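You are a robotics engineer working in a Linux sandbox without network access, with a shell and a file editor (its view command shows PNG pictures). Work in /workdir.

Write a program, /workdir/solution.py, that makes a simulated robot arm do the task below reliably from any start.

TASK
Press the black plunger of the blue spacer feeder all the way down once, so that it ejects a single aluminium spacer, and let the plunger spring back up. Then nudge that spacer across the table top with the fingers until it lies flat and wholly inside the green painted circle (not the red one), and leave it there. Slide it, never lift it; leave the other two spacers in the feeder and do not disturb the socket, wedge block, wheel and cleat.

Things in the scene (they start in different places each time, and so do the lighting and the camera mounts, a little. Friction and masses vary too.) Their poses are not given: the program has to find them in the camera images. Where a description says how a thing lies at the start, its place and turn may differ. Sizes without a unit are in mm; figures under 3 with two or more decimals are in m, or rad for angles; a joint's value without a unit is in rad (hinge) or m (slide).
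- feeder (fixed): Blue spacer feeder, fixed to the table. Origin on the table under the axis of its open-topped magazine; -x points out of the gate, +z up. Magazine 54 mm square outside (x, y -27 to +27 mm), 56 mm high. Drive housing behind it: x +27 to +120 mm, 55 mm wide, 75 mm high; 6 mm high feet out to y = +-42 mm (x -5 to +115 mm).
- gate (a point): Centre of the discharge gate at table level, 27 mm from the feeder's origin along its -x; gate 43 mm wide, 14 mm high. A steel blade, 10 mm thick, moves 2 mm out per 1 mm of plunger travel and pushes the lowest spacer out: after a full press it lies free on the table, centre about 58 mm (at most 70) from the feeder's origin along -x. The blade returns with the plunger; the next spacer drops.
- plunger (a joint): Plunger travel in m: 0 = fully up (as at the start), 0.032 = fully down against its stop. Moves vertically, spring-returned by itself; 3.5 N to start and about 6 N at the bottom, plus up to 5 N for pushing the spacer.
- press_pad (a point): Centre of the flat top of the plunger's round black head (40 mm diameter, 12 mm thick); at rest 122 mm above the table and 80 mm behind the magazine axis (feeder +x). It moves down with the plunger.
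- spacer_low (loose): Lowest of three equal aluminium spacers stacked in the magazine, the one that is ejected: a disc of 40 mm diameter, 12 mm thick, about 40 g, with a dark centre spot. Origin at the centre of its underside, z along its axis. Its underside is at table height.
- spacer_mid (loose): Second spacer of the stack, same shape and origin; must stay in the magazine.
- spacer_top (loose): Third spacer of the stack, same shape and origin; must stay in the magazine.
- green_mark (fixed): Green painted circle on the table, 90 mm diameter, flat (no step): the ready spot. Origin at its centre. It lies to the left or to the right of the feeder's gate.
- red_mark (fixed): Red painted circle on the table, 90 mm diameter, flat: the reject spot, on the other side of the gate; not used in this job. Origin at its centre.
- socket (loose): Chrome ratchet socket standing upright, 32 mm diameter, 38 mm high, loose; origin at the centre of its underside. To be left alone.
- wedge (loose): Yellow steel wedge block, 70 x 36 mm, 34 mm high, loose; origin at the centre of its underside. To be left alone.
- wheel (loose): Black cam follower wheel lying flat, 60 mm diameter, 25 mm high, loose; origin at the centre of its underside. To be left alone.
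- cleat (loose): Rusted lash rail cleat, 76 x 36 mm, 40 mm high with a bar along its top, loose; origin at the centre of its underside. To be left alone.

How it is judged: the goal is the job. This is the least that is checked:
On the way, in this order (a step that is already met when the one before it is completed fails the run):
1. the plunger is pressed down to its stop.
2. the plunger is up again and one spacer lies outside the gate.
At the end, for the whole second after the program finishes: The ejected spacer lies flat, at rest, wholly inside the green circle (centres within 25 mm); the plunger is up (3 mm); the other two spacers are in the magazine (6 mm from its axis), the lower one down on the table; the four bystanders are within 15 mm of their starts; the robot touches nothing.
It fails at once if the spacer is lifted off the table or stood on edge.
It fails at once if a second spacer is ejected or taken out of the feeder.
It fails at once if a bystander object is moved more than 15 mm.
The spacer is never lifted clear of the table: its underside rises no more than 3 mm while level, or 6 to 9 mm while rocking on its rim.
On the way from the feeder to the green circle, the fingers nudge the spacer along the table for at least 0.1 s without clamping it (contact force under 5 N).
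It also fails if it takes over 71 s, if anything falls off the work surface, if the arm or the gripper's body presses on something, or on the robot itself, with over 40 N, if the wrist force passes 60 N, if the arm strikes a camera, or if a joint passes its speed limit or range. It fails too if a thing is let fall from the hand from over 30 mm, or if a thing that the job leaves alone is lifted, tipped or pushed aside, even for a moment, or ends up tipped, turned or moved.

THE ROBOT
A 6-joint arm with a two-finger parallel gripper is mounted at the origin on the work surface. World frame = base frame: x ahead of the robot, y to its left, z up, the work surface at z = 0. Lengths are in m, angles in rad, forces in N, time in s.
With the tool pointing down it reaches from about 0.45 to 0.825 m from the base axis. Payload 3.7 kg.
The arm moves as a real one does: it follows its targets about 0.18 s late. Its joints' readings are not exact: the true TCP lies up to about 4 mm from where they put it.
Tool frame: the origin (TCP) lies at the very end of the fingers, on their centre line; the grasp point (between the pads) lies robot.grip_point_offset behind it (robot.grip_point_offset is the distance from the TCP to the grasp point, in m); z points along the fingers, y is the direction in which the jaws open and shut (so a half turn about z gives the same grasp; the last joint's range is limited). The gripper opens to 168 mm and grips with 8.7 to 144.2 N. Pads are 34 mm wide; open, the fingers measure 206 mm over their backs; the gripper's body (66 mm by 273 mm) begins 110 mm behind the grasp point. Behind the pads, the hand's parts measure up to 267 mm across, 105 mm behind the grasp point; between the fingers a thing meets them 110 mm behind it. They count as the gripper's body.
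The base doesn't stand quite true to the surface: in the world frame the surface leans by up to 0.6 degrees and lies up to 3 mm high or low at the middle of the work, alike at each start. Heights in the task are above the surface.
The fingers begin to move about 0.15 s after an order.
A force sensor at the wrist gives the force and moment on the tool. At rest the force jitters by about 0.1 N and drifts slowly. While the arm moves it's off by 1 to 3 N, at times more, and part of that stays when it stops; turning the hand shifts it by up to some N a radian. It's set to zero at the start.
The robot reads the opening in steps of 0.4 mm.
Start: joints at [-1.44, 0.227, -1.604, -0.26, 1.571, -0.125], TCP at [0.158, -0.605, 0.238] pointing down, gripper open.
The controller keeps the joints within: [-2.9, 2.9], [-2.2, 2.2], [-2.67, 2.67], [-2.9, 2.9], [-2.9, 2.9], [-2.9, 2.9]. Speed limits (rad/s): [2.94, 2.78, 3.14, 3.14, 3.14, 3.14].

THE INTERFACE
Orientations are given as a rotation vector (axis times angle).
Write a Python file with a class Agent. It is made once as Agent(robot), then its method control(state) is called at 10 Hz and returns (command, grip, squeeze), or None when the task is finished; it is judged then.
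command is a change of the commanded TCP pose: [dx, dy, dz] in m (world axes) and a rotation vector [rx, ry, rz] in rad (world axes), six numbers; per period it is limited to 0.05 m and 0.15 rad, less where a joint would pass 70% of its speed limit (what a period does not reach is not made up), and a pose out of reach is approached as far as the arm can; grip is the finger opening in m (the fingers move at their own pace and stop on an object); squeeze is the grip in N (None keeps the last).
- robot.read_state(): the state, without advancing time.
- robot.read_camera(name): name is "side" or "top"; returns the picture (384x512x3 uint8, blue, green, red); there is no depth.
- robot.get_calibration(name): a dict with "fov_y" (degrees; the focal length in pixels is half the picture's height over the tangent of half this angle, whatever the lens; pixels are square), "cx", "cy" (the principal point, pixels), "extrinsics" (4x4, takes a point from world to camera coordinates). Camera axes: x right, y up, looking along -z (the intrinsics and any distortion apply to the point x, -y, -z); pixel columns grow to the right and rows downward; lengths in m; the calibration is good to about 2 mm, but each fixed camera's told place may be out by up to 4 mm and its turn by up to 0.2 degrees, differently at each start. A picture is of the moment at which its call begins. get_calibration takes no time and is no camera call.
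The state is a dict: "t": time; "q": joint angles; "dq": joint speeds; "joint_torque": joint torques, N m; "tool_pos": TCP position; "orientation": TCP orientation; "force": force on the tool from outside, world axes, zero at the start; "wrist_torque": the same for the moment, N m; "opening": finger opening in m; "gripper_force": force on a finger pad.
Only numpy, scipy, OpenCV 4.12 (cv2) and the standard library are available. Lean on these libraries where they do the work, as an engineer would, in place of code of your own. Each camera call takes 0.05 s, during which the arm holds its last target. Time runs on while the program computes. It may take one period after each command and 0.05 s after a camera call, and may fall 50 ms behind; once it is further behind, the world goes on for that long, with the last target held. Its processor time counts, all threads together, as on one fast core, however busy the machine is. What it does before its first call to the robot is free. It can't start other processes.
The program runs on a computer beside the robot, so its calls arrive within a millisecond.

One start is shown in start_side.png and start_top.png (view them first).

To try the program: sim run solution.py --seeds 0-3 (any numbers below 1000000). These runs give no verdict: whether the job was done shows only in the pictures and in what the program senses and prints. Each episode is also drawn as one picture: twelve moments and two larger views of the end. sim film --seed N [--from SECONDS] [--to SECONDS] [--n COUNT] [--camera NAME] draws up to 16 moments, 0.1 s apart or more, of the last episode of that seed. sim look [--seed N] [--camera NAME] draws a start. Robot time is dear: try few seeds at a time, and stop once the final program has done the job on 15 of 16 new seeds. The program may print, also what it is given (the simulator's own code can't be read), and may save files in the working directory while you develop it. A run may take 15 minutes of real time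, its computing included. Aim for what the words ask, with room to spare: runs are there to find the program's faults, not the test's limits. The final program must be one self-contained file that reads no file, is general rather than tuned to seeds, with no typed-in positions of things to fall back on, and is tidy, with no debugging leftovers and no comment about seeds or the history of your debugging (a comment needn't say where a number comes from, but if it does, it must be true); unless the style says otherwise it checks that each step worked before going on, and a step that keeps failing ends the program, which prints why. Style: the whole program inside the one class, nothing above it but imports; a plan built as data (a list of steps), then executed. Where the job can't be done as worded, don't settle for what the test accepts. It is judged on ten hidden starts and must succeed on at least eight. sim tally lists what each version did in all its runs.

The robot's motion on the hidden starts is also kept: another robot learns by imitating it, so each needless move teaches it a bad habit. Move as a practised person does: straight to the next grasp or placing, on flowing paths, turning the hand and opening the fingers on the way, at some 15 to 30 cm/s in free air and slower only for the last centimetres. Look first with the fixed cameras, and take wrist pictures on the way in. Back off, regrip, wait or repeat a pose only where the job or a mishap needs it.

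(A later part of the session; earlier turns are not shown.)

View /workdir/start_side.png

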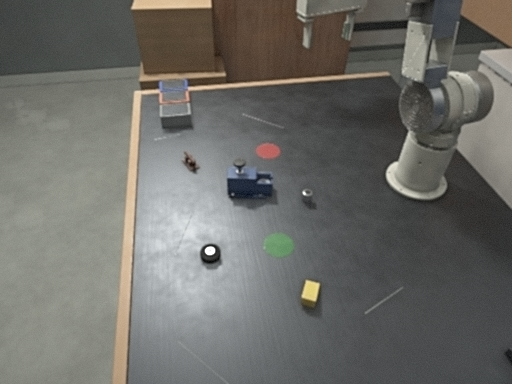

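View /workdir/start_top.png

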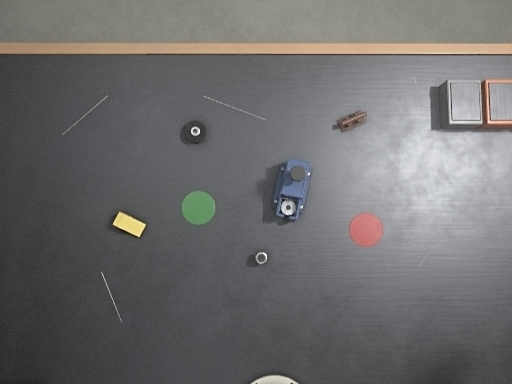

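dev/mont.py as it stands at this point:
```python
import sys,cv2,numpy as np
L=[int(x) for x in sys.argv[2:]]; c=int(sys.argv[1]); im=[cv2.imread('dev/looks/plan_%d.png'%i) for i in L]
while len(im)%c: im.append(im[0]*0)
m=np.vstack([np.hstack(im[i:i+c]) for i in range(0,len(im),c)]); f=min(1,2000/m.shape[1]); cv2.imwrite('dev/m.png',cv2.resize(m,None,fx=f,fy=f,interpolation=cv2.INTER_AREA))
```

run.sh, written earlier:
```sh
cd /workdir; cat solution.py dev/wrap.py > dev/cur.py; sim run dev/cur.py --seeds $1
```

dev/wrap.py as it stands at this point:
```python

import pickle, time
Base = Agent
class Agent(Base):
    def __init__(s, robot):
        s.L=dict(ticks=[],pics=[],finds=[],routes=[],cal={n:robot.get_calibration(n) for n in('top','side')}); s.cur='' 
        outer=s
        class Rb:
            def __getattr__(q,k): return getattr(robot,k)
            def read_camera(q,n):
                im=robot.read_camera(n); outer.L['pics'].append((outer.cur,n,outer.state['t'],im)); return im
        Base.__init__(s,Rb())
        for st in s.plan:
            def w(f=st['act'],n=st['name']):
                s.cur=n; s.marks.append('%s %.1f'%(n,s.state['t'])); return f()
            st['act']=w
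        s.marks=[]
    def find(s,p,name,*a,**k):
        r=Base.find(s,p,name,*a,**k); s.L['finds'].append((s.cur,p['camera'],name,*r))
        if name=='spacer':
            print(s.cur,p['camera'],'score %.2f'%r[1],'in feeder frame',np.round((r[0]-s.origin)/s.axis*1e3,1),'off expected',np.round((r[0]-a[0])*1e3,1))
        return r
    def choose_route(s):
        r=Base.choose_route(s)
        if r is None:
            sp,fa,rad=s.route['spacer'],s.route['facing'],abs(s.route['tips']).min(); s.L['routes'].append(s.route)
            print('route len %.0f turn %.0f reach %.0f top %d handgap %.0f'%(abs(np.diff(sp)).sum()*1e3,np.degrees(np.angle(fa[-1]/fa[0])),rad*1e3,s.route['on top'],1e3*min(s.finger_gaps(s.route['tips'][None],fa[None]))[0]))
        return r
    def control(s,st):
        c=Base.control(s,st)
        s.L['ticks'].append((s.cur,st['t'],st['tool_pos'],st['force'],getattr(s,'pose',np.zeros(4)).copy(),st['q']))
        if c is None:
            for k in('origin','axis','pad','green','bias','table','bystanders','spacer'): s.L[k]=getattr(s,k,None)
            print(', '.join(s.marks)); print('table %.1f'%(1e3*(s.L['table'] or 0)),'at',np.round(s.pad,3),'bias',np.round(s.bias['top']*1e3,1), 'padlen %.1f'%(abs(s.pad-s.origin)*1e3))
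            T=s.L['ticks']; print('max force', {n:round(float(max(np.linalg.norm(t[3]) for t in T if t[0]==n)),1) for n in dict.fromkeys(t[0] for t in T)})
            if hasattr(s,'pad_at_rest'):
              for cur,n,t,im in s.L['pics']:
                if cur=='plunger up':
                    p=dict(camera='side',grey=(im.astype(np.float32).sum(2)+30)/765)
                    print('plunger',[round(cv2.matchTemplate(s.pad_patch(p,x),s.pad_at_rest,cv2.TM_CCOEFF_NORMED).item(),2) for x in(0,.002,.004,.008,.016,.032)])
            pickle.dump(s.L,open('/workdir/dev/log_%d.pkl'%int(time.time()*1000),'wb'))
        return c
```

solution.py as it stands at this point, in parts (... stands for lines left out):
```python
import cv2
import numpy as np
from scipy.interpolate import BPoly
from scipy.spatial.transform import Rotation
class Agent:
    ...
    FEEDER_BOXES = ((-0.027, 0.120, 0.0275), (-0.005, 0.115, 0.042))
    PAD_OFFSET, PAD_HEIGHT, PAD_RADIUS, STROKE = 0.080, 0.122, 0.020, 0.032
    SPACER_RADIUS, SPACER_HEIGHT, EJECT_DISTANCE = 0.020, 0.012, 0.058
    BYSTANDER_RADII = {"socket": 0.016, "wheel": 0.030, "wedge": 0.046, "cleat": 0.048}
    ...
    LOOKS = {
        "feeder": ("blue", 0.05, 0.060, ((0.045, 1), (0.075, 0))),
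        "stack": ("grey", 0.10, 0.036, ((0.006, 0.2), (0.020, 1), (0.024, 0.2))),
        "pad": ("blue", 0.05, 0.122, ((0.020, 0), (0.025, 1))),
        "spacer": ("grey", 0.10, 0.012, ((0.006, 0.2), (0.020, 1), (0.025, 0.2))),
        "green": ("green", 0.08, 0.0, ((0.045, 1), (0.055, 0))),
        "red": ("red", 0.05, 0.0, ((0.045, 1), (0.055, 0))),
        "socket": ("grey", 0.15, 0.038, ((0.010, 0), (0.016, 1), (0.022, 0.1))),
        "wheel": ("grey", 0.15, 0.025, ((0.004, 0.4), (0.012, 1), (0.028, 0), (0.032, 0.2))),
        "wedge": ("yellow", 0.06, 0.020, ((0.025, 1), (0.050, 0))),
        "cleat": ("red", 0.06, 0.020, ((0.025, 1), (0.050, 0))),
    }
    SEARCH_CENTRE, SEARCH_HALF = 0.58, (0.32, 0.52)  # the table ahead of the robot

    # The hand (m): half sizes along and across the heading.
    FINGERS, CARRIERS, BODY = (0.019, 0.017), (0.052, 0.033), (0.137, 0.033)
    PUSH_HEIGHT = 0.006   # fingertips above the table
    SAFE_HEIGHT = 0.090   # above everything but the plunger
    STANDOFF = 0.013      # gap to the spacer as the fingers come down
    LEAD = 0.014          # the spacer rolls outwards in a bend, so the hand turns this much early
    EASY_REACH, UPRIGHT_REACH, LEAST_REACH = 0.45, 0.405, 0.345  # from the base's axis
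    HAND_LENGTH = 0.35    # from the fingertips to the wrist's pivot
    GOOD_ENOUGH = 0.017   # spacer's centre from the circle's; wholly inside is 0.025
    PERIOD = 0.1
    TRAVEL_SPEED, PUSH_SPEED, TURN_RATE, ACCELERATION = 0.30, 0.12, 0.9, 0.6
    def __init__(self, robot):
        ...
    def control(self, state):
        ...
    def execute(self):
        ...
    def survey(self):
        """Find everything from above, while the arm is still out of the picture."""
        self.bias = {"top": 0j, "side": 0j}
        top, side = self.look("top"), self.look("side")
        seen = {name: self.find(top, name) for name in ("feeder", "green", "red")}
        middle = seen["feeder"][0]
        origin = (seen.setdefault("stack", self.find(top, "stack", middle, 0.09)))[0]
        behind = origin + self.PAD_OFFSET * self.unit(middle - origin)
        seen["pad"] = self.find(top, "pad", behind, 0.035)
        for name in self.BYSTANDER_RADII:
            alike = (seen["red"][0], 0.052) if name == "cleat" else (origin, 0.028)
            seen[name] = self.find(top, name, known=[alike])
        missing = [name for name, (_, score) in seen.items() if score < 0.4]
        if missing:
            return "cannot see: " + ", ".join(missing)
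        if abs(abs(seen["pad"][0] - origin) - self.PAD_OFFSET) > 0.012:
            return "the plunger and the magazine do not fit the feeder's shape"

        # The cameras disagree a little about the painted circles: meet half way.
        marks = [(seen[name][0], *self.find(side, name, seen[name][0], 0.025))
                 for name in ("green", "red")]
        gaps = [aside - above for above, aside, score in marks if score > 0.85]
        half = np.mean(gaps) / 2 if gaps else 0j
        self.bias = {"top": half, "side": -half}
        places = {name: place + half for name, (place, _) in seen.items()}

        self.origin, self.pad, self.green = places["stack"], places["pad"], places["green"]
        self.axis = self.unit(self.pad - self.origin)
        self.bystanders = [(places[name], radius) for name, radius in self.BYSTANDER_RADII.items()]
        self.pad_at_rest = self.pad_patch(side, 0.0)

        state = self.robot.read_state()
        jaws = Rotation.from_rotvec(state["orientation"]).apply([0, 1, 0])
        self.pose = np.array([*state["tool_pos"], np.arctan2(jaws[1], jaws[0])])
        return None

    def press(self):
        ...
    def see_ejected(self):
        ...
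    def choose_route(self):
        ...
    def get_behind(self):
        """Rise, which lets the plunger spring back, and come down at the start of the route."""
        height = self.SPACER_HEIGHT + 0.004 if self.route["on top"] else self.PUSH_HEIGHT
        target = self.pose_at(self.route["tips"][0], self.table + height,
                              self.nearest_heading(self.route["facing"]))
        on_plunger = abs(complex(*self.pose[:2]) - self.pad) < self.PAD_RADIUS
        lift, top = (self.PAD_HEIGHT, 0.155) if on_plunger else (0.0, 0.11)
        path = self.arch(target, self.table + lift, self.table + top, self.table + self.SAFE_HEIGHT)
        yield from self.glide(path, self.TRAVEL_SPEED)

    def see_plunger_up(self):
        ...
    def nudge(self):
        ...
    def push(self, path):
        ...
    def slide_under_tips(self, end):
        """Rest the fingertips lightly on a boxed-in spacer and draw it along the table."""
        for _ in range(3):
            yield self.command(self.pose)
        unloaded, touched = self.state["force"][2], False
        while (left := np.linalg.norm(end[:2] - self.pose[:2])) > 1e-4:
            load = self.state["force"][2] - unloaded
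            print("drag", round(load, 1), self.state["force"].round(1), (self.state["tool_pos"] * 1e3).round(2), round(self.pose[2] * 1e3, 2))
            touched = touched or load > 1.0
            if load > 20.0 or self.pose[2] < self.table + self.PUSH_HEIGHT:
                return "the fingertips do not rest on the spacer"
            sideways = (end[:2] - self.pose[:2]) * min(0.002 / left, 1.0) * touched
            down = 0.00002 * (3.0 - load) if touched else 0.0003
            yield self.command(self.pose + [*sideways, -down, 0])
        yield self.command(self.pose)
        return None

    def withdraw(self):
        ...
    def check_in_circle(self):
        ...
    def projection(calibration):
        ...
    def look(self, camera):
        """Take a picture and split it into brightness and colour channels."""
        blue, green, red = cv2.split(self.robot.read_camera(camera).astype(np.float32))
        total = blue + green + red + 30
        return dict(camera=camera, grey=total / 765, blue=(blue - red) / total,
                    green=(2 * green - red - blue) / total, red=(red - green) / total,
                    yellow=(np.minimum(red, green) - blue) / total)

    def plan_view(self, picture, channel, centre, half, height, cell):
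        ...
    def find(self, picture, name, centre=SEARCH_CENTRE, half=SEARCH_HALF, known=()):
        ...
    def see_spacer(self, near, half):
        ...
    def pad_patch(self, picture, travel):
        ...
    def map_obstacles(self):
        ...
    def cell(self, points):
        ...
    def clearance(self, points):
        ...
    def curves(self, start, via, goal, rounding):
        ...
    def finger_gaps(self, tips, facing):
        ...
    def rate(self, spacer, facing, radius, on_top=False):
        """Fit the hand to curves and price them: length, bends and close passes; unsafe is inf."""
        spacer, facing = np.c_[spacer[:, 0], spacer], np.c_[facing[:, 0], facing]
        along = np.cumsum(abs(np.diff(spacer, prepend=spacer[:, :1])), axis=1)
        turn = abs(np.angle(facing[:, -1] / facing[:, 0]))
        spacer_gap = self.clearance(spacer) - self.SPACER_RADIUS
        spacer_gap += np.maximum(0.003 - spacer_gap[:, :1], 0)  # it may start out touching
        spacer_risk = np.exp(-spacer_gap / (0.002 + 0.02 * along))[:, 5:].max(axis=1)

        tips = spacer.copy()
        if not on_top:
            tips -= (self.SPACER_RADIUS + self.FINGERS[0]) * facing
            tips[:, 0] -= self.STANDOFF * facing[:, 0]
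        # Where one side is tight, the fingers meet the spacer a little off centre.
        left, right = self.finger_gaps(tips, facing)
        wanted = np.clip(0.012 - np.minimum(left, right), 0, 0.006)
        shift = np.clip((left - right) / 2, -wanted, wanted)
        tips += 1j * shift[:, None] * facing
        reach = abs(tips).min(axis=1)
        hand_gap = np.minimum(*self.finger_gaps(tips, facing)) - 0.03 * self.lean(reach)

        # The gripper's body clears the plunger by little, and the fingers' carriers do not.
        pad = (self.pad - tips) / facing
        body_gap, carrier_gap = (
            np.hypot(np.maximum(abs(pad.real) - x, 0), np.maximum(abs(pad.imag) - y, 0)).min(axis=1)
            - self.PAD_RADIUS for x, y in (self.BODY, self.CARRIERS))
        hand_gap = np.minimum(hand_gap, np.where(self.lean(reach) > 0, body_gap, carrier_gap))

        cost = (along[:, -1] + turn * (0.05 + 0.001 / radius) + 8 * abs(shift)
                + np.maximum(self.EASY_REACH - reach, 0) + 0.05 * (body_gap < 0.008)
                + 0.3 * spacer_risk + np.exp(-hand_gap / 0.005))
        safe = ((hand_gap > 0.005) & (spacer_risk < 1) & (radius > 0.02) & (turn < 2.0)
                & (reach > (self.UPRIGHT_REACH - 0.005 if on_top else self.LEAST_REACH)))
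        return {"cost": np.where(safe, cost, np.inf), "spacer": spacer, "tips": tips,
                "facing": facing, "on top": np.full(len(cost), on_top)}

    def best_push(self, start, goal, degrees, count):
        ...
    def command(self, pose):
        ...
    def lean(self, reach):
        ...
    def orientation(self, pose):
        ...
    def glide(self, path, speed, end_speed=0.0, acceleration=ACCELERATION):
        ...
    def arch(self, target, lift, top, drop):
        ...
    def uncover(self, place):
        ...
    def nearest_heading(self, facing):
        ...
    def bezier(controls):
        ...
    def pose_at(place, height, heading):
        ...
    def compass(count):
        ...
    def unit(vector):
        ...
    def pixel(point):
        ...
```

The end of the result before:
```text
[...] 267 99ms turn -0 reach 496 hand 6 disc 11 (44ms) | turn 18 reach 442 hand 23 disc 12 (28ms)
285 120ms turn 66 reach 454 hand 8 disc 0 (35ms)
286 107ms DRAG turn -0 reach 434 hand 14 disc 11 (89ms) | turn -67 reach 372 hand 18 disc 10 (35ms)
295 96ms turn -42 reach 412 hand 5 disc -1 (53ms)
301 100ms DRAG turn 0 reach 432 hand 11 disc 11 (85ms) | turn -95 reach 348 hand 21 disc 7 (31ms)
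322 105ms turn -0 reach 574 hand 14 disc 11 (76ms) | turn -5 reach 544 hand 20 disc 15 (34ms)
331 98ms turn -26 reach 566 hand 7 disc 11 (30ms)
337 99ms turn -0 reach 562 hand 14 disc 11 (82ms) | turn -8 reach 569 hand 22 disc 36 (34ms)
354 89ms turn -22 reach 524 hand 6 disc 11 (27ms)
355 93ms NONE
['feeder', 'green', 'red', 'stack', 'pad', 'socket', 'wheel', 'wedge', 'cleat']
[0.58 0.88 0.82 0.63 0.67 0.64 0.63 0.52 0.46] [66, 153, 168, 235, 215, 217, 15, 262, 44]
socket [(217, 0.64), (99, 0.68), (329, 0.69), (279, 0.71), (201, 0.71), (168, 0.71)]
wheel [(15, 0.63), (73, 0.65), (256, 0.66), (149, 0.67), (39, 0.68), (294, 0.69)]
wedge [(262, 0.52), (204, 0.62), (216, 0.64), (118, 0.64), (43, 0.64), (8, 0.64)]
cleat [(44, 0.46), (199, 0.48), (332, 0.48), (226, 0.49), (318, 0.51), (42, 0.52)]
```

```bash
cd /workdir; python3 -c "
import cv2
for i in (197,): cv2.imwrite('dev/looks/plan_%d.png'%i,cv2.resize(cv2.imread('dev/looks/top_%d.png'%i),None,fx=2,fy=2)[150:660,200:880])"; python3 dev/mont.py 5 197 175 212 355 217 11 29 65 75 113 157 213 247 267 301 24 122 141 199 354
```

View /workdir/dev/m.png

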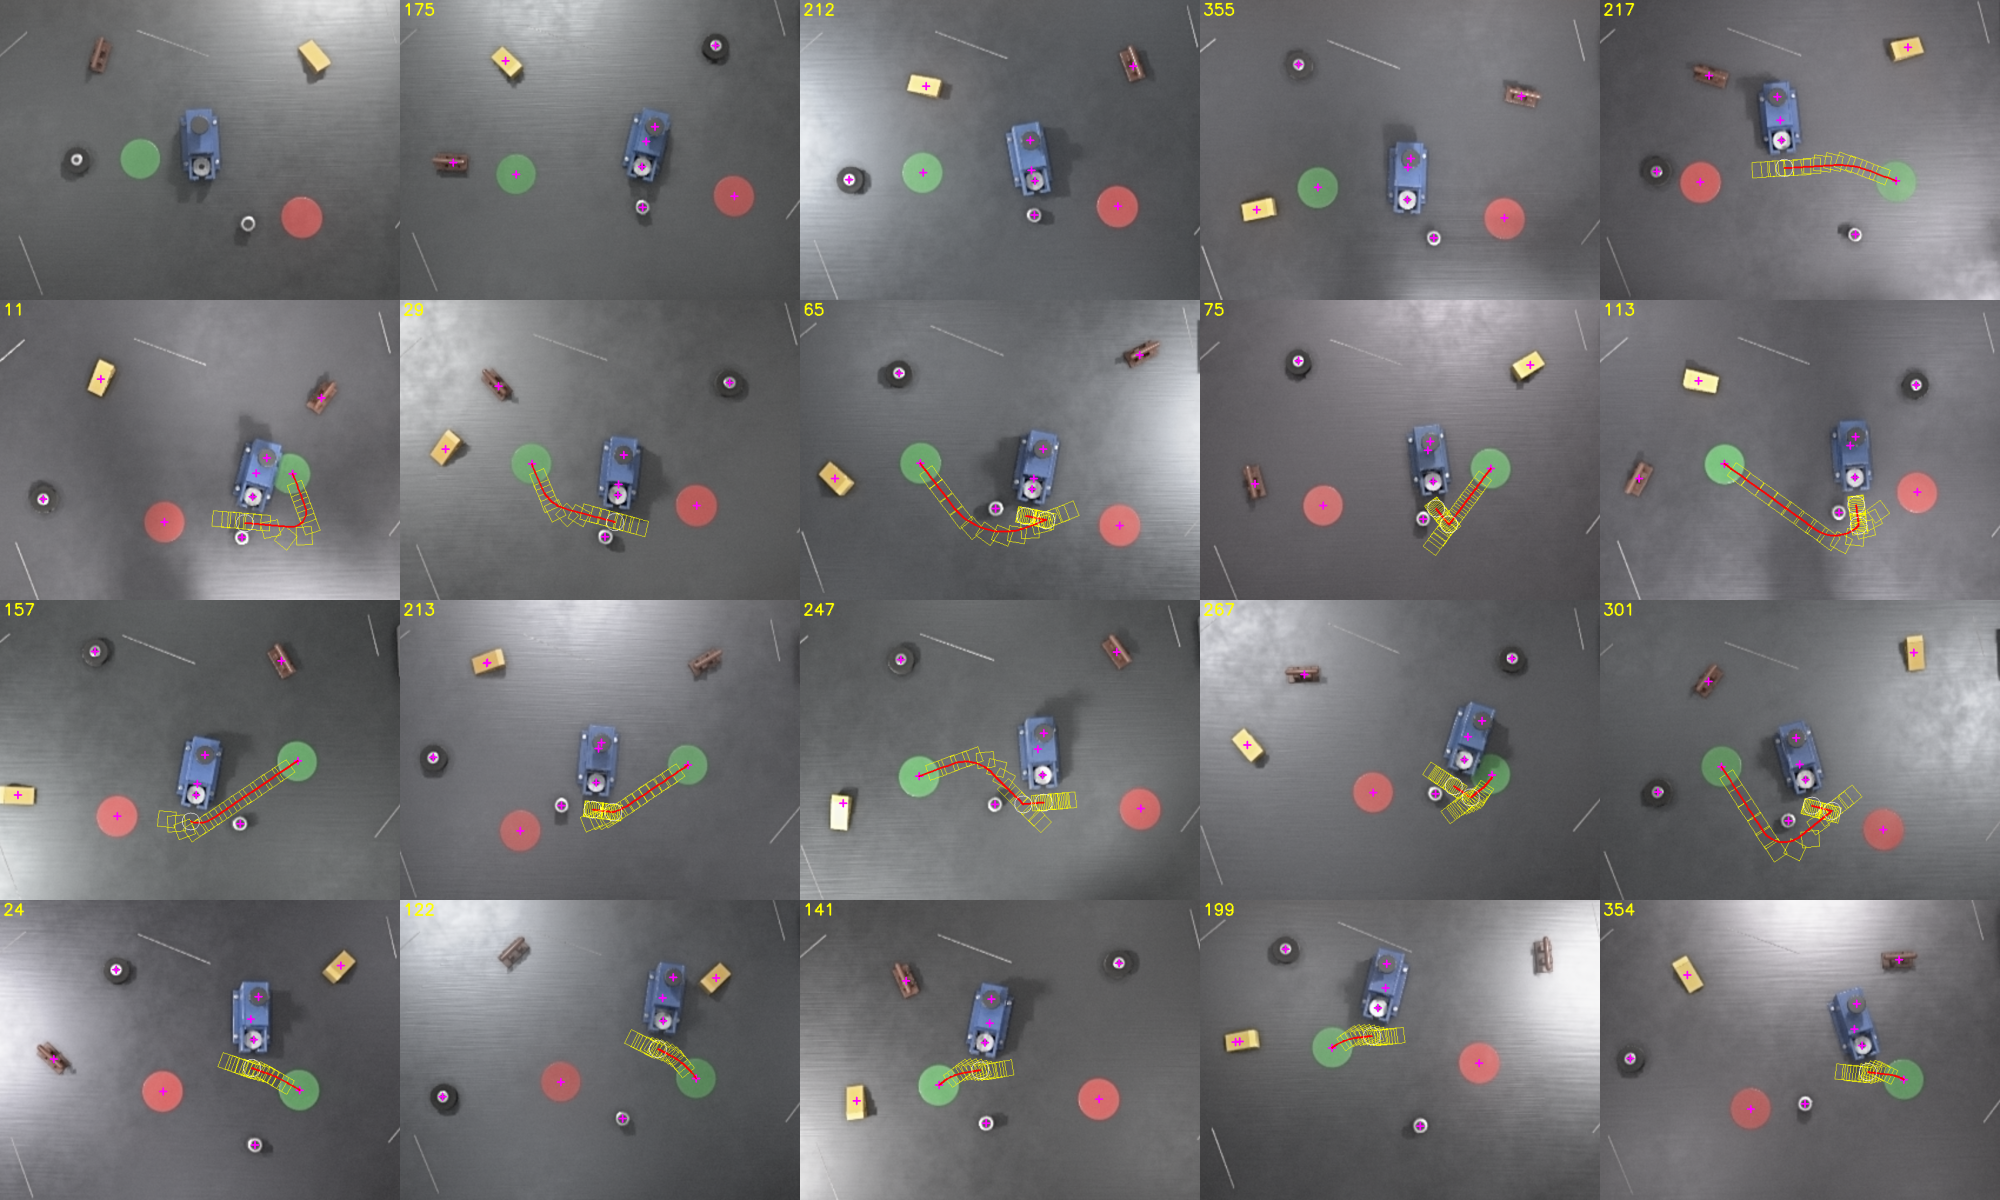

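```bash
cd /workdir; cat > dev/ed.py <<'E'
s=open('/workdir/solution.py').read()
def rep(a,b):
    global s
    assert s.count(a)==1,a
    s=s.replace(a,b)
def between(a,b,new):
    global s
    i=s.index(a); j=s.index(b,i); s=s[:i]+new+s[j:]
def save(): open('/workdir/solution.py','w').write(s)
E
cd dev; python3 - <<'E'
from ed import *
between('        middle = seen["feeder"][0]','        missing =','''        seen["stack"] = self.find(top, "stack", seen["feeder"][0], 0.10)
        origin = seen["stack"][0]
        blue, corner = self.plan_view(top, "blue", origin, 0.13, 0.06, 0.002)
        rows, columns = np.nonzero(blue > np.mean(np.percentile(blue, [50, 96])))
        middle = corner + 0.002 * complex(columns.mean(), rows.mean())
        seen["pad"] = self.find(top, "pad", origin + self.PAD_OFFSET * self.unit(middle - origin), 0.03)
        for name in ("socket", "wheel", "wedge"):
            seen[name] = self.find(top, name, known=[(origin, 0.028)])
        seen["cleat"] = self.find(top, "cleat", known=[(seen[name][0], 0.052) for name in ("red", "wedge")])
''')
rep("+ np.exp(-hand_gap / 0.005))","+ 5 * np.exp(-hand_gap / 0.003))")
rep('''        tips = spacer.copy()
        if not on_top:
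            tips -= (self.SPACER_RADIUS + self.FINGERS[0]) * facing
''','''        if on_top:
            tips = spacer + 0.006 * facing
        else:
            tips = spacer - (self.SPACER_RADIUS + self.FINGERS[0]) * facing
''')
rep("hand_gap > 0.005","hand_gap > 0.004")
rep("score < 0.4]","score < 0.35]")
save()
E
cd ..; python3 dev/off.py 0 360 > dev/off.txt; awk '/NONE|\||hand [0-8] |\[|cannot|fit/' dev/off.txt; sh dev/run.sh 213
```

```text
11 132ms turn -0 reach 421 hand 8 disc 0 (76ms) | turn 9 reach 368 hand 21 disc 17 (39ms)
28 102ms turn -0 reach 480 hand 14 disc 11 (130ms) | turn -28 reach 454 hand 20 disc 14 (31ms)
29 98ms turn -52 reach 405 hand 5 disc -1 (64ms)
35 131ms turn 0 reach 540 hand 14 disc 11 (86ms) | turn 0 reach 555 hand 19 disc 36 (39ms)
55 108ms turn 0 reach 600 hand 14 disc 11 (54ms) | turn -6 reach 576 hand 20 disc 15 (30ms)
65 132ms DRAG turn -0 reach 423 hand 14 disc 11 (84ms) | turn -73 reach 379 hand 18 disc 12 (40ms)
75 133ms DRAG turn 0 reach 445 hand 7 disc 2 (69ms) | turn -0 reach 442 hand 19 disc 25 (43ms)
79 136ms turn 113 reach 441 hand 8 disc 2 (72ms)
88 121ms turn -78 reach 423 hand 7 disc 11 (101ms)
112 120ms turn 0 reach 556 hand 14 disc 11 (92ms) | turn -4 reach 536 hand 20 disc 15 (38ms)
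113 122ms DRAG turn -0 reach 419 hand 12 disc 8 (94ms) | turn -69 reach 368 hand 24 disc 14 (41ms)
122 126ms turn 0 reach 581 hand 14 disc 11 (96ms) | turn 4 reach 548 hand 20 disc 15 (40ms)
132 97ms turn -4 reach 402 hand 8 disc 0 (38ms)
141 100ms turn -0 reach 524 hand 14 disc 11 (65ms) | turn -4 reach 508 hand 20 disc 15 (29ms)
150 93ms turn 27 reach 427 hand 7 disc 5 (109ms)
157 122ms turn 30 reach 403 hand 7 disc 0 (153ms)
163 125ms turn 0 reach 573 hand 14 disc 11 (66ms) | turn -0 reach 618 hand 38 disc 35 (38ms)
175 125ms DRAG turn 0 reach 432 hand 6 disc -0 (83ms) | turn 19 reach 402 hand 21 disc 42 (38ms)
185 97ms turn 0 reach 584 hand 14 disc 11 (85ms) | turn 4 reach 559 hand 19 disc 15 (35ms)
186 107ms turn -41 reach 449 hand 8 disc 1 (42ms)
192 106ms turn 0 reach 551 hand 14 disc 11 (77ms) | turn -4 reach 533 hand 20 disc 15 (37ms)
197 cannot see: pad
199 cannot see: cleat
208 132ms turn -8 reach 526 hand 6 disc 3 (126ms)
212 122ms DRAG turn -0 reach 405 hand 7 disc 0 (99ms) | turn -51 reach 366 hand 24 disc 16 (41ms)
213 125ms DRAG turn -0 reach 430 hand 14 disc 11 (95ms) | turn 11 reach 412 hand 22 disc 15 (41ms)
242 130ms turn -0 reach 597 hand 14 disc 11 (70ms) | turn -5 reach 572 hand 20 disc 15 (40ms)
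247 145ms turn 0 reach 457 hand 14 disc 11 (156ms) | turn 65 reach 418 hand 12 disc 10 (41ms)
264 126ms DRAG turn -0 reach 423 hand 12 disc 11 (136ms) | turn 62 reach 347 hand 21 disc 14 (39ms)
266 123ms turn 64 reach 435 hand 8 disc 0 (53ms)
267 127ms DRAG turn 0 reach 496 hand 11 disc 11 (113ms) | turn 0 reach 443 hand 29 disc 13 (38ms)
285 128ms turn 66 reach 454 hand 8 disc 0 (42ms)
286 128ms DRAG turn -0 reach 434 hand 14 disc 11 (90ms) | turn -67 reach 372 hand 18 disc 11 (39ms)
295 128ms turn -51 reach 404 hand 6 disc -1 (96ms)
301 128ms DRAG turn 0 reach 411 hand 12 disc 11 (95ms) | turn -104 reach 347 hand 26 disc 16 (40ms)
322 128ms turn -0 reach 574 hand 14 disc 11 (98ms) | turn -4 reach 544 hand 19 disc 15 (38ms)
331 123ms turn 0 reach 582 hand 14 disc 11 (95ms) | turn 4 reach 554 hand 20 disc 15 (37ms)
337 127ms turn -0 reach 562 hand 14 disc 11 (96ms) | turn -4 reach 569 hand 20 disc 36 (37ms)
354 124ms turn -0 reach 511 hand 14 disc 11 (69ms) | turn -0 reach 579 hand 21 disc 36 (39ms)
355 128ms NONE
['feeder', 'green', 'red', 'stack', 'pad', 'socket', 'wheel', 'wedge', 'cleat']
[0.58 0.88 0.82 0.63 0.2  0.64 0.63 0.52 0.31] [66, 153, 168, 235, 197, 217, 15, 262, 199]
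socket [(217, 0.64), (99, 0.68), (329, 0.69), (279, 0.71), (201, 0.71), (168, 0.71)]
wheel [(15, 0.63), (73, 0.65), (256, 0.66), (149, 0.67), (39, 0.68), (294, 0.69)]
wedge [(262, 0.52), (204, 0.62), (216, 0.64), (118, 0.64), (43, 0.64), (8, 0.64)]
cleat [(199, 0.31), (122, 0.4), (21, 0.46), (44, 0.46), (277, 0.46), (332, 0.48)]
seed 213: ran (18.9 s)
  peaks (forces smoothed over 0.04 s; joint_speed as a share of its limit): {'wrist_N': 23.72, 'joint_speed': 0.35}
  printed:
    see spacer side score 0.92 in feeder frame (-57.4+1.3j) off expected (0.7+1.3j)
    route len 45 turn -0 reach 432 top 1 handgap 13
    drag 0.0 [ 0.5 -1.3  0.4] [434.38   7.1   16.5 ] 13.89
    drag -0.5 [ 0.1 -1.3 -0.1] [434.42   6.94  16.35] 13.59
    drag -0.5 [ 0.3 -1.7 -0.1] [434.05   6.92  15.62] 13.29
    drag -0.4 [ 0.  -1.4  0. ] [433.67   6.83  14.84] 12.99
    drag -0.6 [-0.1 -1.  -0.2] [433.48   6.78  14.28] 12.69
    drag -0.5 [-0.1 -1.3 -0.1] [433.41   6.75  13.88] 12.39
    drag -0.8 [-0.  -1.5 -0.3] [433.39   6.72  13.56] 12.09
    drag -0.3 [-0.1 -1.6  0.2] [433.37   6.7   13.24] 11.79
    drag -0.2 [-0.2 -1.6  0.2] [433.36   6.7   12.92] 11.49
    drag 0.2 [-0.1 -1.7  0.6] [433.35   6.69  12.61] 11.19
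    drag -0.1 [-0.2 -1.9  0.3] [433.35   6.69  12.31] 10.89
    drag -0.2 [ 0.2 -1.7  0.2] [433.35   6.68  12.  ] 10.59
    drag -0.2 [ 0.4 -1.8  0.3] [433.35   6.69  11.7 ] 10.29
    drag -0.2 [ 0.2 -2.1  0.2] [433.35   6.69  11.4 ] 9.99
    drag -0.5 [-0.  -2.  -0.1] [433.35   6.68  11.1 ] 9.69
    drag -0.3 [-0.  -1.7  0.1] [433.35   6.68  10.8 ] 9.39
    drag -0.4 [ 0.  -1.8 -0. ] [433.35   6.68  10.5 ] 9.09
    drag -0.5 [ 0.1 -1.5 -0.1] [433.35   6.68  10.2 ] 8.79
    drag 4.0 [-0.6 -1.7  4.4] [433.45   6.67   9.98] 8.49
    drag 7.9 [-0.9 -0.2  8.3] [433.75   6.56   9.96] 8.51
    drag 6.4 [ 0.4 -1.   6.8] [433.92   5.65   9.98] 8.6
    drag 7.4 [ 0.3 -0.7  7.9] [433.92   3.94   9.98] 8.67
    drag 9.2 [-0.5 -0.   9.6] [433.89   1.99   9.98] 8.76
    drag 10.1 [-0.3  0.3 10.5] [433.85  -0.     9.97] 8.89
    drag 6.8 [-0.2 -0.4  7.2] [433.68  -2.01  10.  ] 9.03
    drag 4.5 [-0.1 -0.9  4.9] [433.43  -4.    10.01] 9.1
    drag 4.7 [ 0.2 -0.8  5.1] [433.17  -5.98  10.01] 9.13
    drag 4.0 [ 0.7 -0.5  4.4] [432.88  -7.97  10.02] 9.17
    drag 3.8 [ 0.3 -1.2  4.2] [432.6   -9.96  10.03] 9.19
    drag 2.7 [ 0.5 -0.7  3.1] [432.36 -11.95  10.03] 9.2
    drag 2.5 [ 0.  -0.5  2.9] [432.18 -13.95  10.04] 9.19
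    drag 2.1 [-0.4 -1.   2.5] [432.04 -15.95  10.04] 9.18
    drag 2.9 [ 0.1 -1.4  3.3] [431.93 -17.95  10.05] 9.17
    drag 2.6 [ 0.  -0.9  3. ] [431.83 -19.94  10.05] 9.16
    drag 3.3 [-0.4 -1.   3.7] [431.73 -21.94  10.05] 9.16
    drag 3.4 [-0.3 -1.2  3.8] [431.63 -23.93  10.06] 9.16
    drag 3.8 [ 0.5 -1.   4.2] [431.52 -25.93  10.06] 9.17
    drag 4.1 [ 0.7 -0.5  4.5] [431.4  -27.92  10.06] 9.18
    drag 4.8 [ 0.6 -0.4  5.2] [431.26 -29.91  10.06] 9.21
    drag 4.2 [ 0.3 -0.8  4.6] [431.13 -31.9   10.08] 9.24
    drag 2.4 [ 0.1 -1.3  2.8] [430.98 -33.9   10.09] 9.27
    withdraw side score 0.94 in feeder frame (-58.6-44.4j) off expected (-1.3-0.7j)
    Step 'in circle': the spacer is still 200 mm from the circle's centre; going on from 'route'.
    route len 200 turn 8 reach 407 top 0 handgap 22
    withdraw side score 0.80 in feeder frame (57.5-205.8j) off expected (-2+0j)
    Done: the spacer lies 2 mm from the centre of the green circle.
    survey 0.0, press 0.0, see spacer 5.6, route 5.6, get behind 5.6, plunger up 7.3, nudge 7.3, withdraw 11.9, in circle 12.8, route 12.8, get behind 12.8, plunger up 14.2, nudge 14.2, withdraw 16.6, in circle 17.6
    table -2.1 at (0.571+0.004j) bias (-1.2-3.3j) padlen 80.1
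    max force {'press': 17.1, 'get behind': 24.2, 'nudge': 10.5, 'withdraw': 5.6, 'in circle': 3.1}
    plunger [0.99, 0.87, 0.6, 0.08, -0.07, -0.16]
seed 213 drawn, picture: /workdir/pics/film_13_213.png
1 run
```

```bash
cd /workdir; cat > dev/dbg.py <<'E'
import sys; sys.argv=['',0,1]+sys.argv[1:]; L=[int(x) for x in sys.argv[3:]]
exec(open('dev/off.py').read().split('ims=[]')[0])
out=[]
for i in L:
    a=A(Rb(i)); a.sc={}; print(i,a.survey(),{k:(np.round(v[0],3).item(),round(v[1],2)) for k,v in a.sc.items()})
    im=cv2.resize(Rb(i).read_camera('top'),None,fx=2.5,fy=2.5,interpolation=cv2.INTER_CUBIC)
    for n,(p,s) in a.sc.items():
        u=a.cameras['top']@[p.real,p.imag,a.LOOKS[n][2],1]; q=tuple(np.round(2.5*u[:2]/u[2]+.7).astype(int)); cv2.drawMarker(im,q,(255,0,255),0,8,1); cv2.putText(im,n,(q[0]+15,q[1]),0,.5,(0,255,255))
    out.append(im[150:800,200:1150])
while len(out)%2: out.append(out[0]*0)
cv2.imwrite('dev/z.png',np.vstack([np.hstack(out[i:i+2]) for i in range(0,len(out),2)]))
E
python3 dev/dbg.py 197 199 122 21
```

View /workdir/dev/z.png

```text
197 cannot see: pad {'feeder': ((0.601+0.011j), 0.64), 'green': ((0.548+0.142j), 0.96), 'red': ((0.417-0.212j), 0.96), 'stack': ((0.578-0.01j), 0.63), 'pad': ((0.596+0.065j), 0.2), 'socket': ((0.405-0.09j), 0.87), 'wheel': ((0.545+0.277j), 0.91), 'wedge': ((0.773-0.247j), 0.79), 'cleat': ((0.779+0.23j), 0.75)}
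199 cannot see: cleat {'feeder': ((0.694+0.041j), 0.66), 'green': ((0.573+0.16j), 0.96), 'red': ((0.537-0.165j), 0.96), 'stack': ((0.655+0.057j), 0.87), 'pad': ((0.731+0.038j), 0.89), 'socket': ((0.401-0.031j), 0.85), 'wheel': ((0.792+0.263j), 0.87), 'wedge': ((0.586+0.36j), 0.77), 'cleat': ((0.78-0.314j), 0.31)}
122 None {'feeder': ((0.672-0.124j), 0.69), 'green': ((0.503-0.203j), 0.96), 'red': ((0.497+0.096j), 0.97), 'stack': ((0.627-0.127j), 0.75), 'pad': ((0.702-0.138j), 0.8), 'socket': ((0.417-0.036j), 0.75), 'wheel': ((0.465+0.349j), 0.87), 'wedge': ((0.725-0.25j), 0.79), 'cleat': ((0.787+0.2j), 0.4)}
21 None {'feeder': ((0.67-0.009j), 0.67), 'green': ((0.479+0.189j), 0.96), 'red': ((0.513-0.208j), 0.96), 'stack': ((0.629-0.001j), 0.81), 'pad': ((0.704-0.022j), 0.87), 'socket': ((0.357-0.01j), 0.81), 'wheel': ((0.486+0.395j), 0.85), 'wedge': ((0.746-0.259j), 0.76), 'cleat': ((0.696+0.265j), 0.46)}
```

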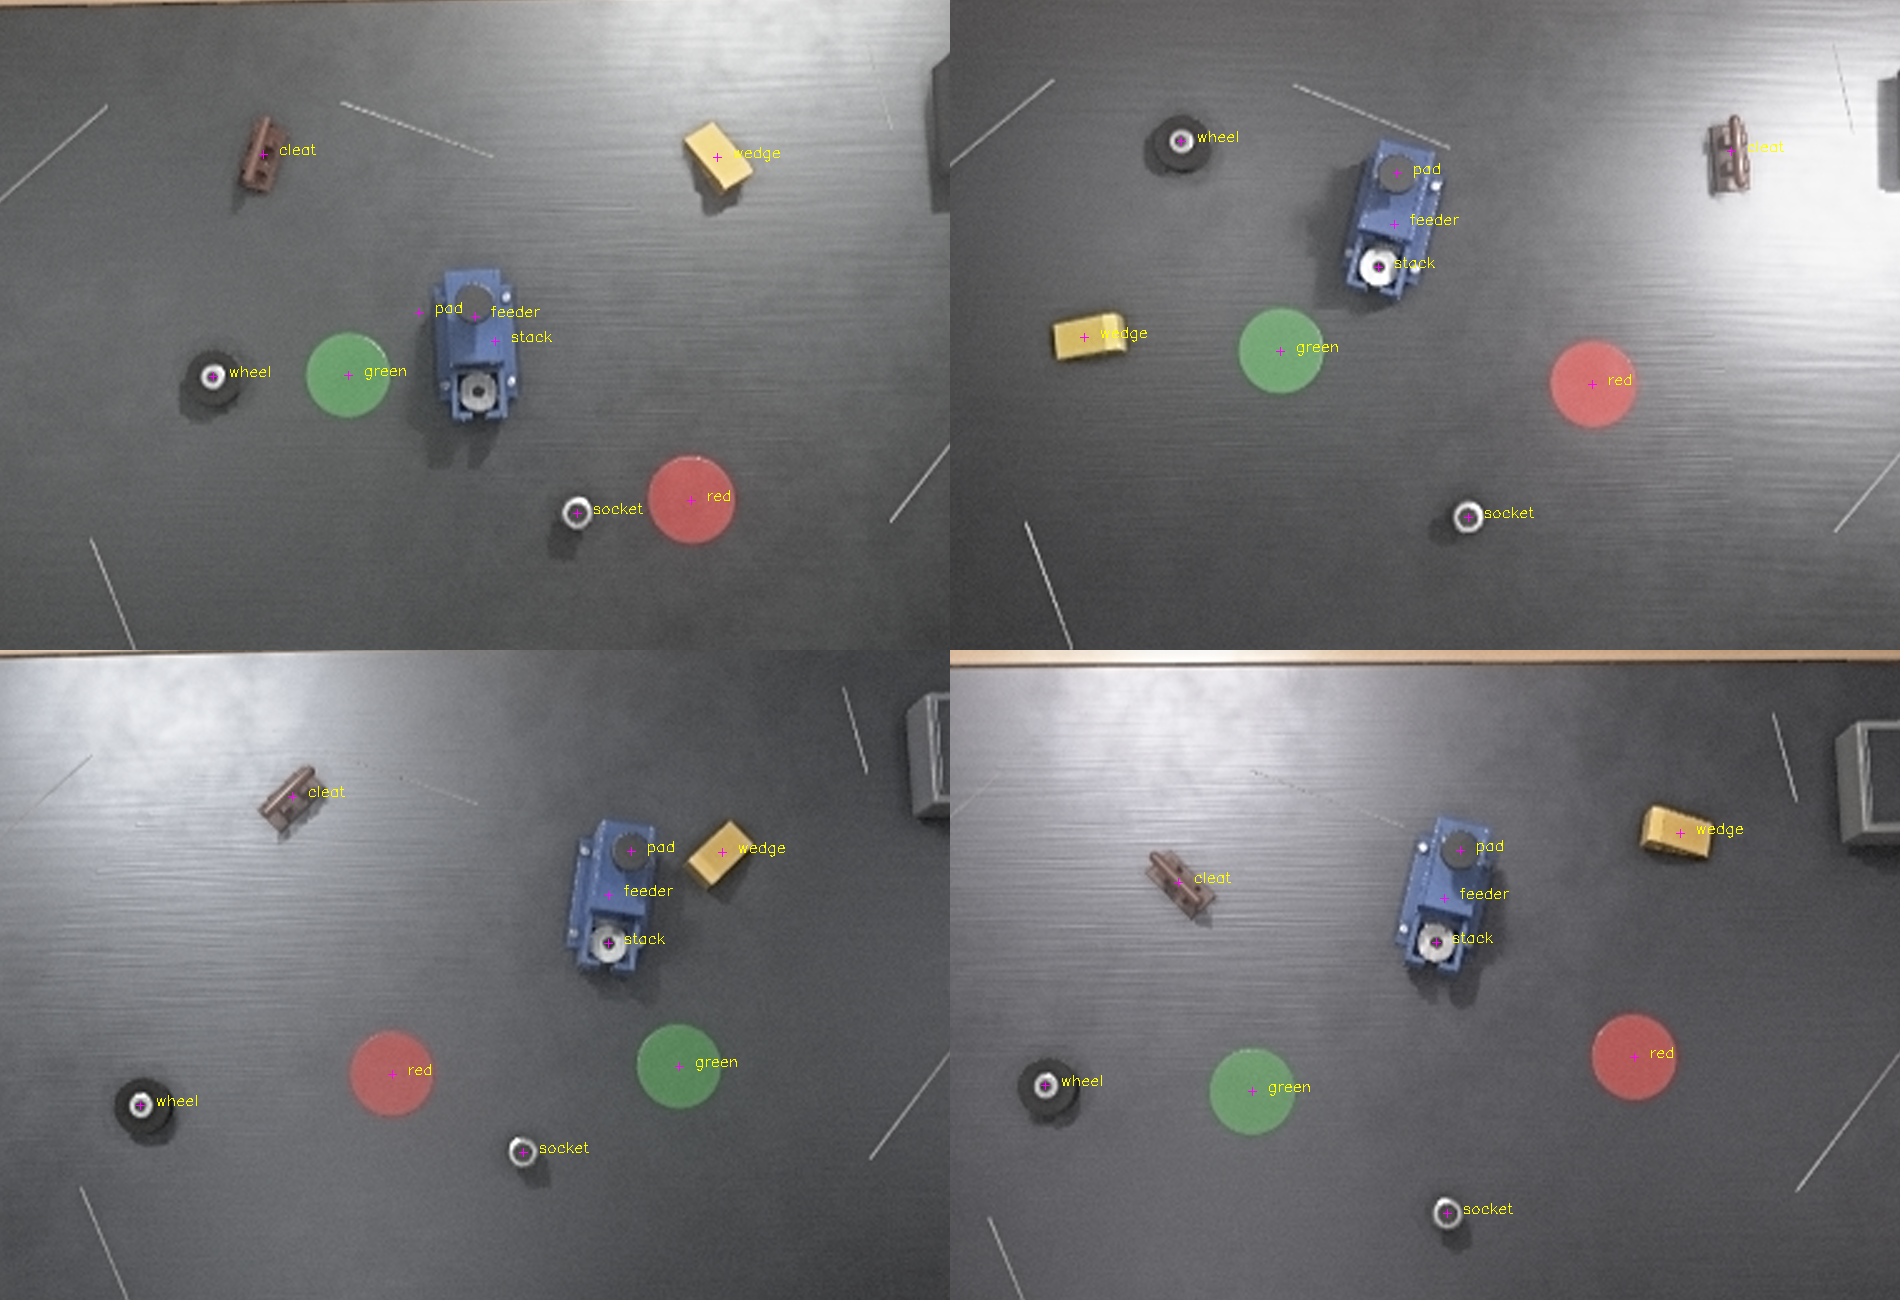

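```bash
cd /workdir/dev; python3 - <<'E'
from ed import *
import ed
rep("grey=total / 765, blue=(blue - red) / total,","white=np.min([blue, green, red], axis=0) / 255,\n                    blue=(blue - red) / total,")
ed.s=ed.s.replace('"grey"','"white"')
rep('"cleat": ("red", 0.06,','"cleat": ("red", 0.04,')
rep("brightness and colour channels","whiteness and colour channels")
rep("self.SPACER_HEIGHT + 0.004 if","self.SPACER_HEIGHT + 0.002 if")
rep('''            print("drag", round(load, 1), self.state["force"].round(1), (self.state["tool_pos"] * 1e3).round(2), round(self.pose[2] * 1e3, 2))\n''','')
save()
E
cd ..; sed -i "s/grey=(im.astype(np.float32).sum(2)+30)\/765/white=im.astype(np.float32).min(2)\/255/" dev/wrap.py
cat > dev/marg.py <<'E'
import sys; sys.argv=['',0,1]
exec(open('dev/off.py').read().split('ims=[]')[0])
R=[]
for i in range(360):
    a=A(Rb(i)); a.sc={}; f=a.survey(); sc=dict(a.sc); top=a.look('top')
    if f: print(i,f); continue
    o=sc['stack'][0]
    R.append([i,sc['stack'][1],Agent.find(a,top,'stack',sc['feeder'][0],.1,[(o,.022)])[1],sc['pad'][1],sc['socket'][1],Agent.find(a,top,'socket',known=[(o,.028),(sc['socket'][0],.02)])[1],sc['wheel'][1],sc['wedge'][1],sc['cleat'][1],
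       abs(a.pad-a.origin)*1e3,np.degrees(np.angle(a.axis)),1e3*min(abs(p-q) for j,(p,_) in enumerate(a.bystanders) for q in [b[0] for b in a.bystanders[:j]]+[a.origin,a.pad,a.green])])
R=np.array(R); np.set_printoptions(precision=2,suppress=True,linewidth=200)
print('i stack stack2 pad sock sock2 wheel wedge cleat len yaw mindist'); print(R.min(0)); print(R.max(0))
for a,b in((1,2),(4,5)):
    k=np.argsort(R[:,a]-R[:,b])[:5]; print(R[k][:,[0,a,b]].tolist())
print(R[np.argsort(R[:,-1])[:5]][:,[0,-1]])
E
python3 dev/marg.py
```

```text
i stack stack2 pad sock sock2 wheel wedge cleat len yaw mindist
[  0.     0.71   0.26   0.67   0.64   0.24   0.64   0.52   0.47  74.09 -19.84  72.67]
[359.     0.95   0.64   0.93   0.93   0.5    0.93   0.84   0.84  82.49  18.41 230.82]
[[162.0, 0.7279975414276123, 0.594048023223877], [331.0, 0.7629870772361755, 0.5944812297821045], [235.0, 0.7090253233909607, 0.5356932282447815], [16.0, 0.7588950991630554, 0.5831260085105896], [112.0, 0.7577189803123474, 0.5767284631729126]]
[[217.0, 0.6411985158920288, 0.4724530577659607], [201.0, 0.7119096517562866, 0.4625803530216217], [99.0, 0.6823544502258301, 0.42510712146759033], [339.0, 0.7204318642616272, 0.4519366919994354], [3.0, 0.7319594025611877, 0.4526911675930023]]
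[[212.    72.67]
 [295.    81.99]
 [113.    82.25]
 [ 75.    82.3 ]
 [266.    82.53]]
```

```bash
cd /workdir/dev; python3 - <<'E'
from ed import *
between('        seen["stack"] =','        seen["pad"] =','''        blue, corner = self.plan_view(top, "blue", seen["feeder"][0], 0.13, 0.06, 0.002)
        rows, columns = np.nonzero(blue > np.mean(np.percentile(blue, [50, 96])))
        middle = corner + 0.002 * complex(columns.mean(), rows.mean())
        seen["stack"] = self.find(top, "stack", middle, 0.07)
        origin = seen["stack"][0]
''')
save()
E
cd ..; sed -i "s/sc\['feeder'\]\[0\],.1,/a.origin+.05*a.axis,.07,/" dev/marg.py; python3 dev/marg.py; mkdir -p dev/old; mv dev/log_* dev/old; sh dev/run.sh 0-5 | grep -v "^  peaks\|printed\|drawn\|survey 0"
```

```text
i stack stack2 pad sock sock2 wheel wedge cleat len yaw mindist
[  0.     0.71   0.19   0.67   0.64   0.24   0.64   0.52   0.47  73.93 -19.68  72.37]
[359.     0.95   0.64   0.93   0.93   0.5    0.93   0.84   0.84  81.84  18.74 230.82]
[[162.0, 0.72808438539505, 0.5951622128486633], [331.0, 0.7609272599220276, 0.5952913165092468], [16.0, 0.7570806741714478, 0.5832692980766296], [235.0, 0.7109715342521667, 0.5358977913856506], [112.0, 0.7570578455924988, 0.5775414705276489]]
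[[217.0, 0.6411985158920288, 0.4724530577659607], [201.0, 0.7119096517562866, 0.4625803530216217], [99.0, 0.6823544502258301, 0.42510712146759033], [339.0, 0.7204318642616272, 0.4519366919994354], [3.0, 0.7319594025611877, 0.4526911675930023]]
[[212.    72.37]
 [295.    81.8 ]
 [ 75.    81.88]
 [113.    82.02]
 [266.    82.65]]
seed 0: ran (13.42 s, 0.07 s of it while the program computed)
    see spacer side score 0.89 in feeder frame (-58.2+0.7j) off expected 0.7j
    route len 308 turn 12 reach 514 top 0 handgap 15
    withdraw side score 0.93 in feeder frame (5.9-296.2j) off expected (-0.7+3.3j)
    Done: the spacer lies 3 mm from the centre of the green circle.
    table -2.0 at (0.66+0.05j) bias (-2.4+1j) padlen 79.2
    max force {'press': 17.6, 'get behind': 22.4, 'nudge': 4.3, 'withdraw': 4.4, 'in circle': 2.7}
    plunger [0.66, 0.54, 0.33, -0.14, -0.32, 0.08]
seed 1: ran (12.15 s)
    see spacer side score 0.76 in feeder frame (-58.5+3j) off expected (-1.3+2.7j)
    route len 170 turn -29 reach 524 top 0 handgap 11
    withdraw side score 0.73 in feeder frame (-144.2-132.4j) off expected (0.7+6j)
    Done: the spacer lies 6 mm from the centre of the green circle.
    table -1.9 at (0.668+0.017j) bias (1.2-3j) padlen 79.0
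    max force {'press': 16.3, 'get behind': 21.0, 'nudge': 4.0, 'withdraw': 3.1, 'in circle': 2.2}
    plunger [0.75, 0.66, 0.51, 0.18, -0.01, 0.18]
seed 2: ran (12.35 s)
    see spacer side score 0.84 in feeder frame (-59.3+2.5j) off expected (-0.7+2.7j)
    route len 209 turn -4 reach 488 top 0 handgap 15
    withdraw side score 0.96 in feeder frame (-51.4+215.4j) off expected 4j
    Done: the spacer lies 4 mm from the centre of the green circle.
    table -1.9 at (0.632-0.03j) bias (2.3+2.8j) padlen 79.7
    max force {'press': 19.2, 'get behind': 24.5, 'nudge': 1.9, 'withdraw': 2.6, 'in circle': 1.1}
    plunger [0.87, 0.75, 0.55, 0.11, -0.03, 0.19]
seed 3: ran (12.15 s)
    see spacer side score 0.88 in feeder frame (-57.9+2j) off expected 2j
    route len 168 turn -0 reach 501 top 0 handgap 13
    withdraw side score 0.93 in feeder frame (-54.2+169j) off expected (1.3-1.3j)
    Done: the spacer lies 2 mm from the centre of the green circle.
    table -2.0 at (0.638+0.039j) bias (-1+0.6j) padlen 80.5
    max force {'press': 15.9, 'get behind': 21.6, 'nudge': 2.7, 'withdraw': 2.5, 'in circle': 1.3}
    plunger [0.98, 0.92, 0.77, 0.4, 0.27, 0.49]
seed 4: ran (13.55 s)
    see spacer side score 0.91 in feeder frame (-58+0j) off expected 0j
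    route len 314 turn 18 reach 499 top 0 handgap 15
    withdraw side score 0.84 in feeder frame (35.7-294j) off expected (-1.3+4j)
    Done: the spacer lies 4 mm from the centre of the green circle.
    table -2.1 at (0.636+0.092j) bias (2+1.2j) padlen 80.0
    max force {'press': 11.9, 'get behind': 18.6, 'nudge': 3.1, 'withdraw': 3.6, 'in circle': 2.4}
    plunger [0.42, 0.33, 0.19, -0.16, -0.37, -0.07]
seed 5: ran (12.5 s, 0.05 s of it while the program computed)
    see spacer side score 0.88 in feeder frame (-56.3+2.2j) off expected (2+2j)
    route len 271 turn 11 reach 503 top 0 handgap 12
    withdraw side score 0.94 in feeder frame (-86.2+270.5j) off expected 0j
    Done: the spacer lies 0 mm from the centre of the green circle.
    table -1.6 at (0.633-0.095j) bias (0.4+0j) padlen 79.3
    max force {'press': 12.4, 'get behind': 19.3, 'nudge': 3.0, 'withdraw': 2.3, 'in circle': 1.4}
    plunger [0.96, 0.92, 0.79, 0.39, 0.01, 0.14]
6 run
```

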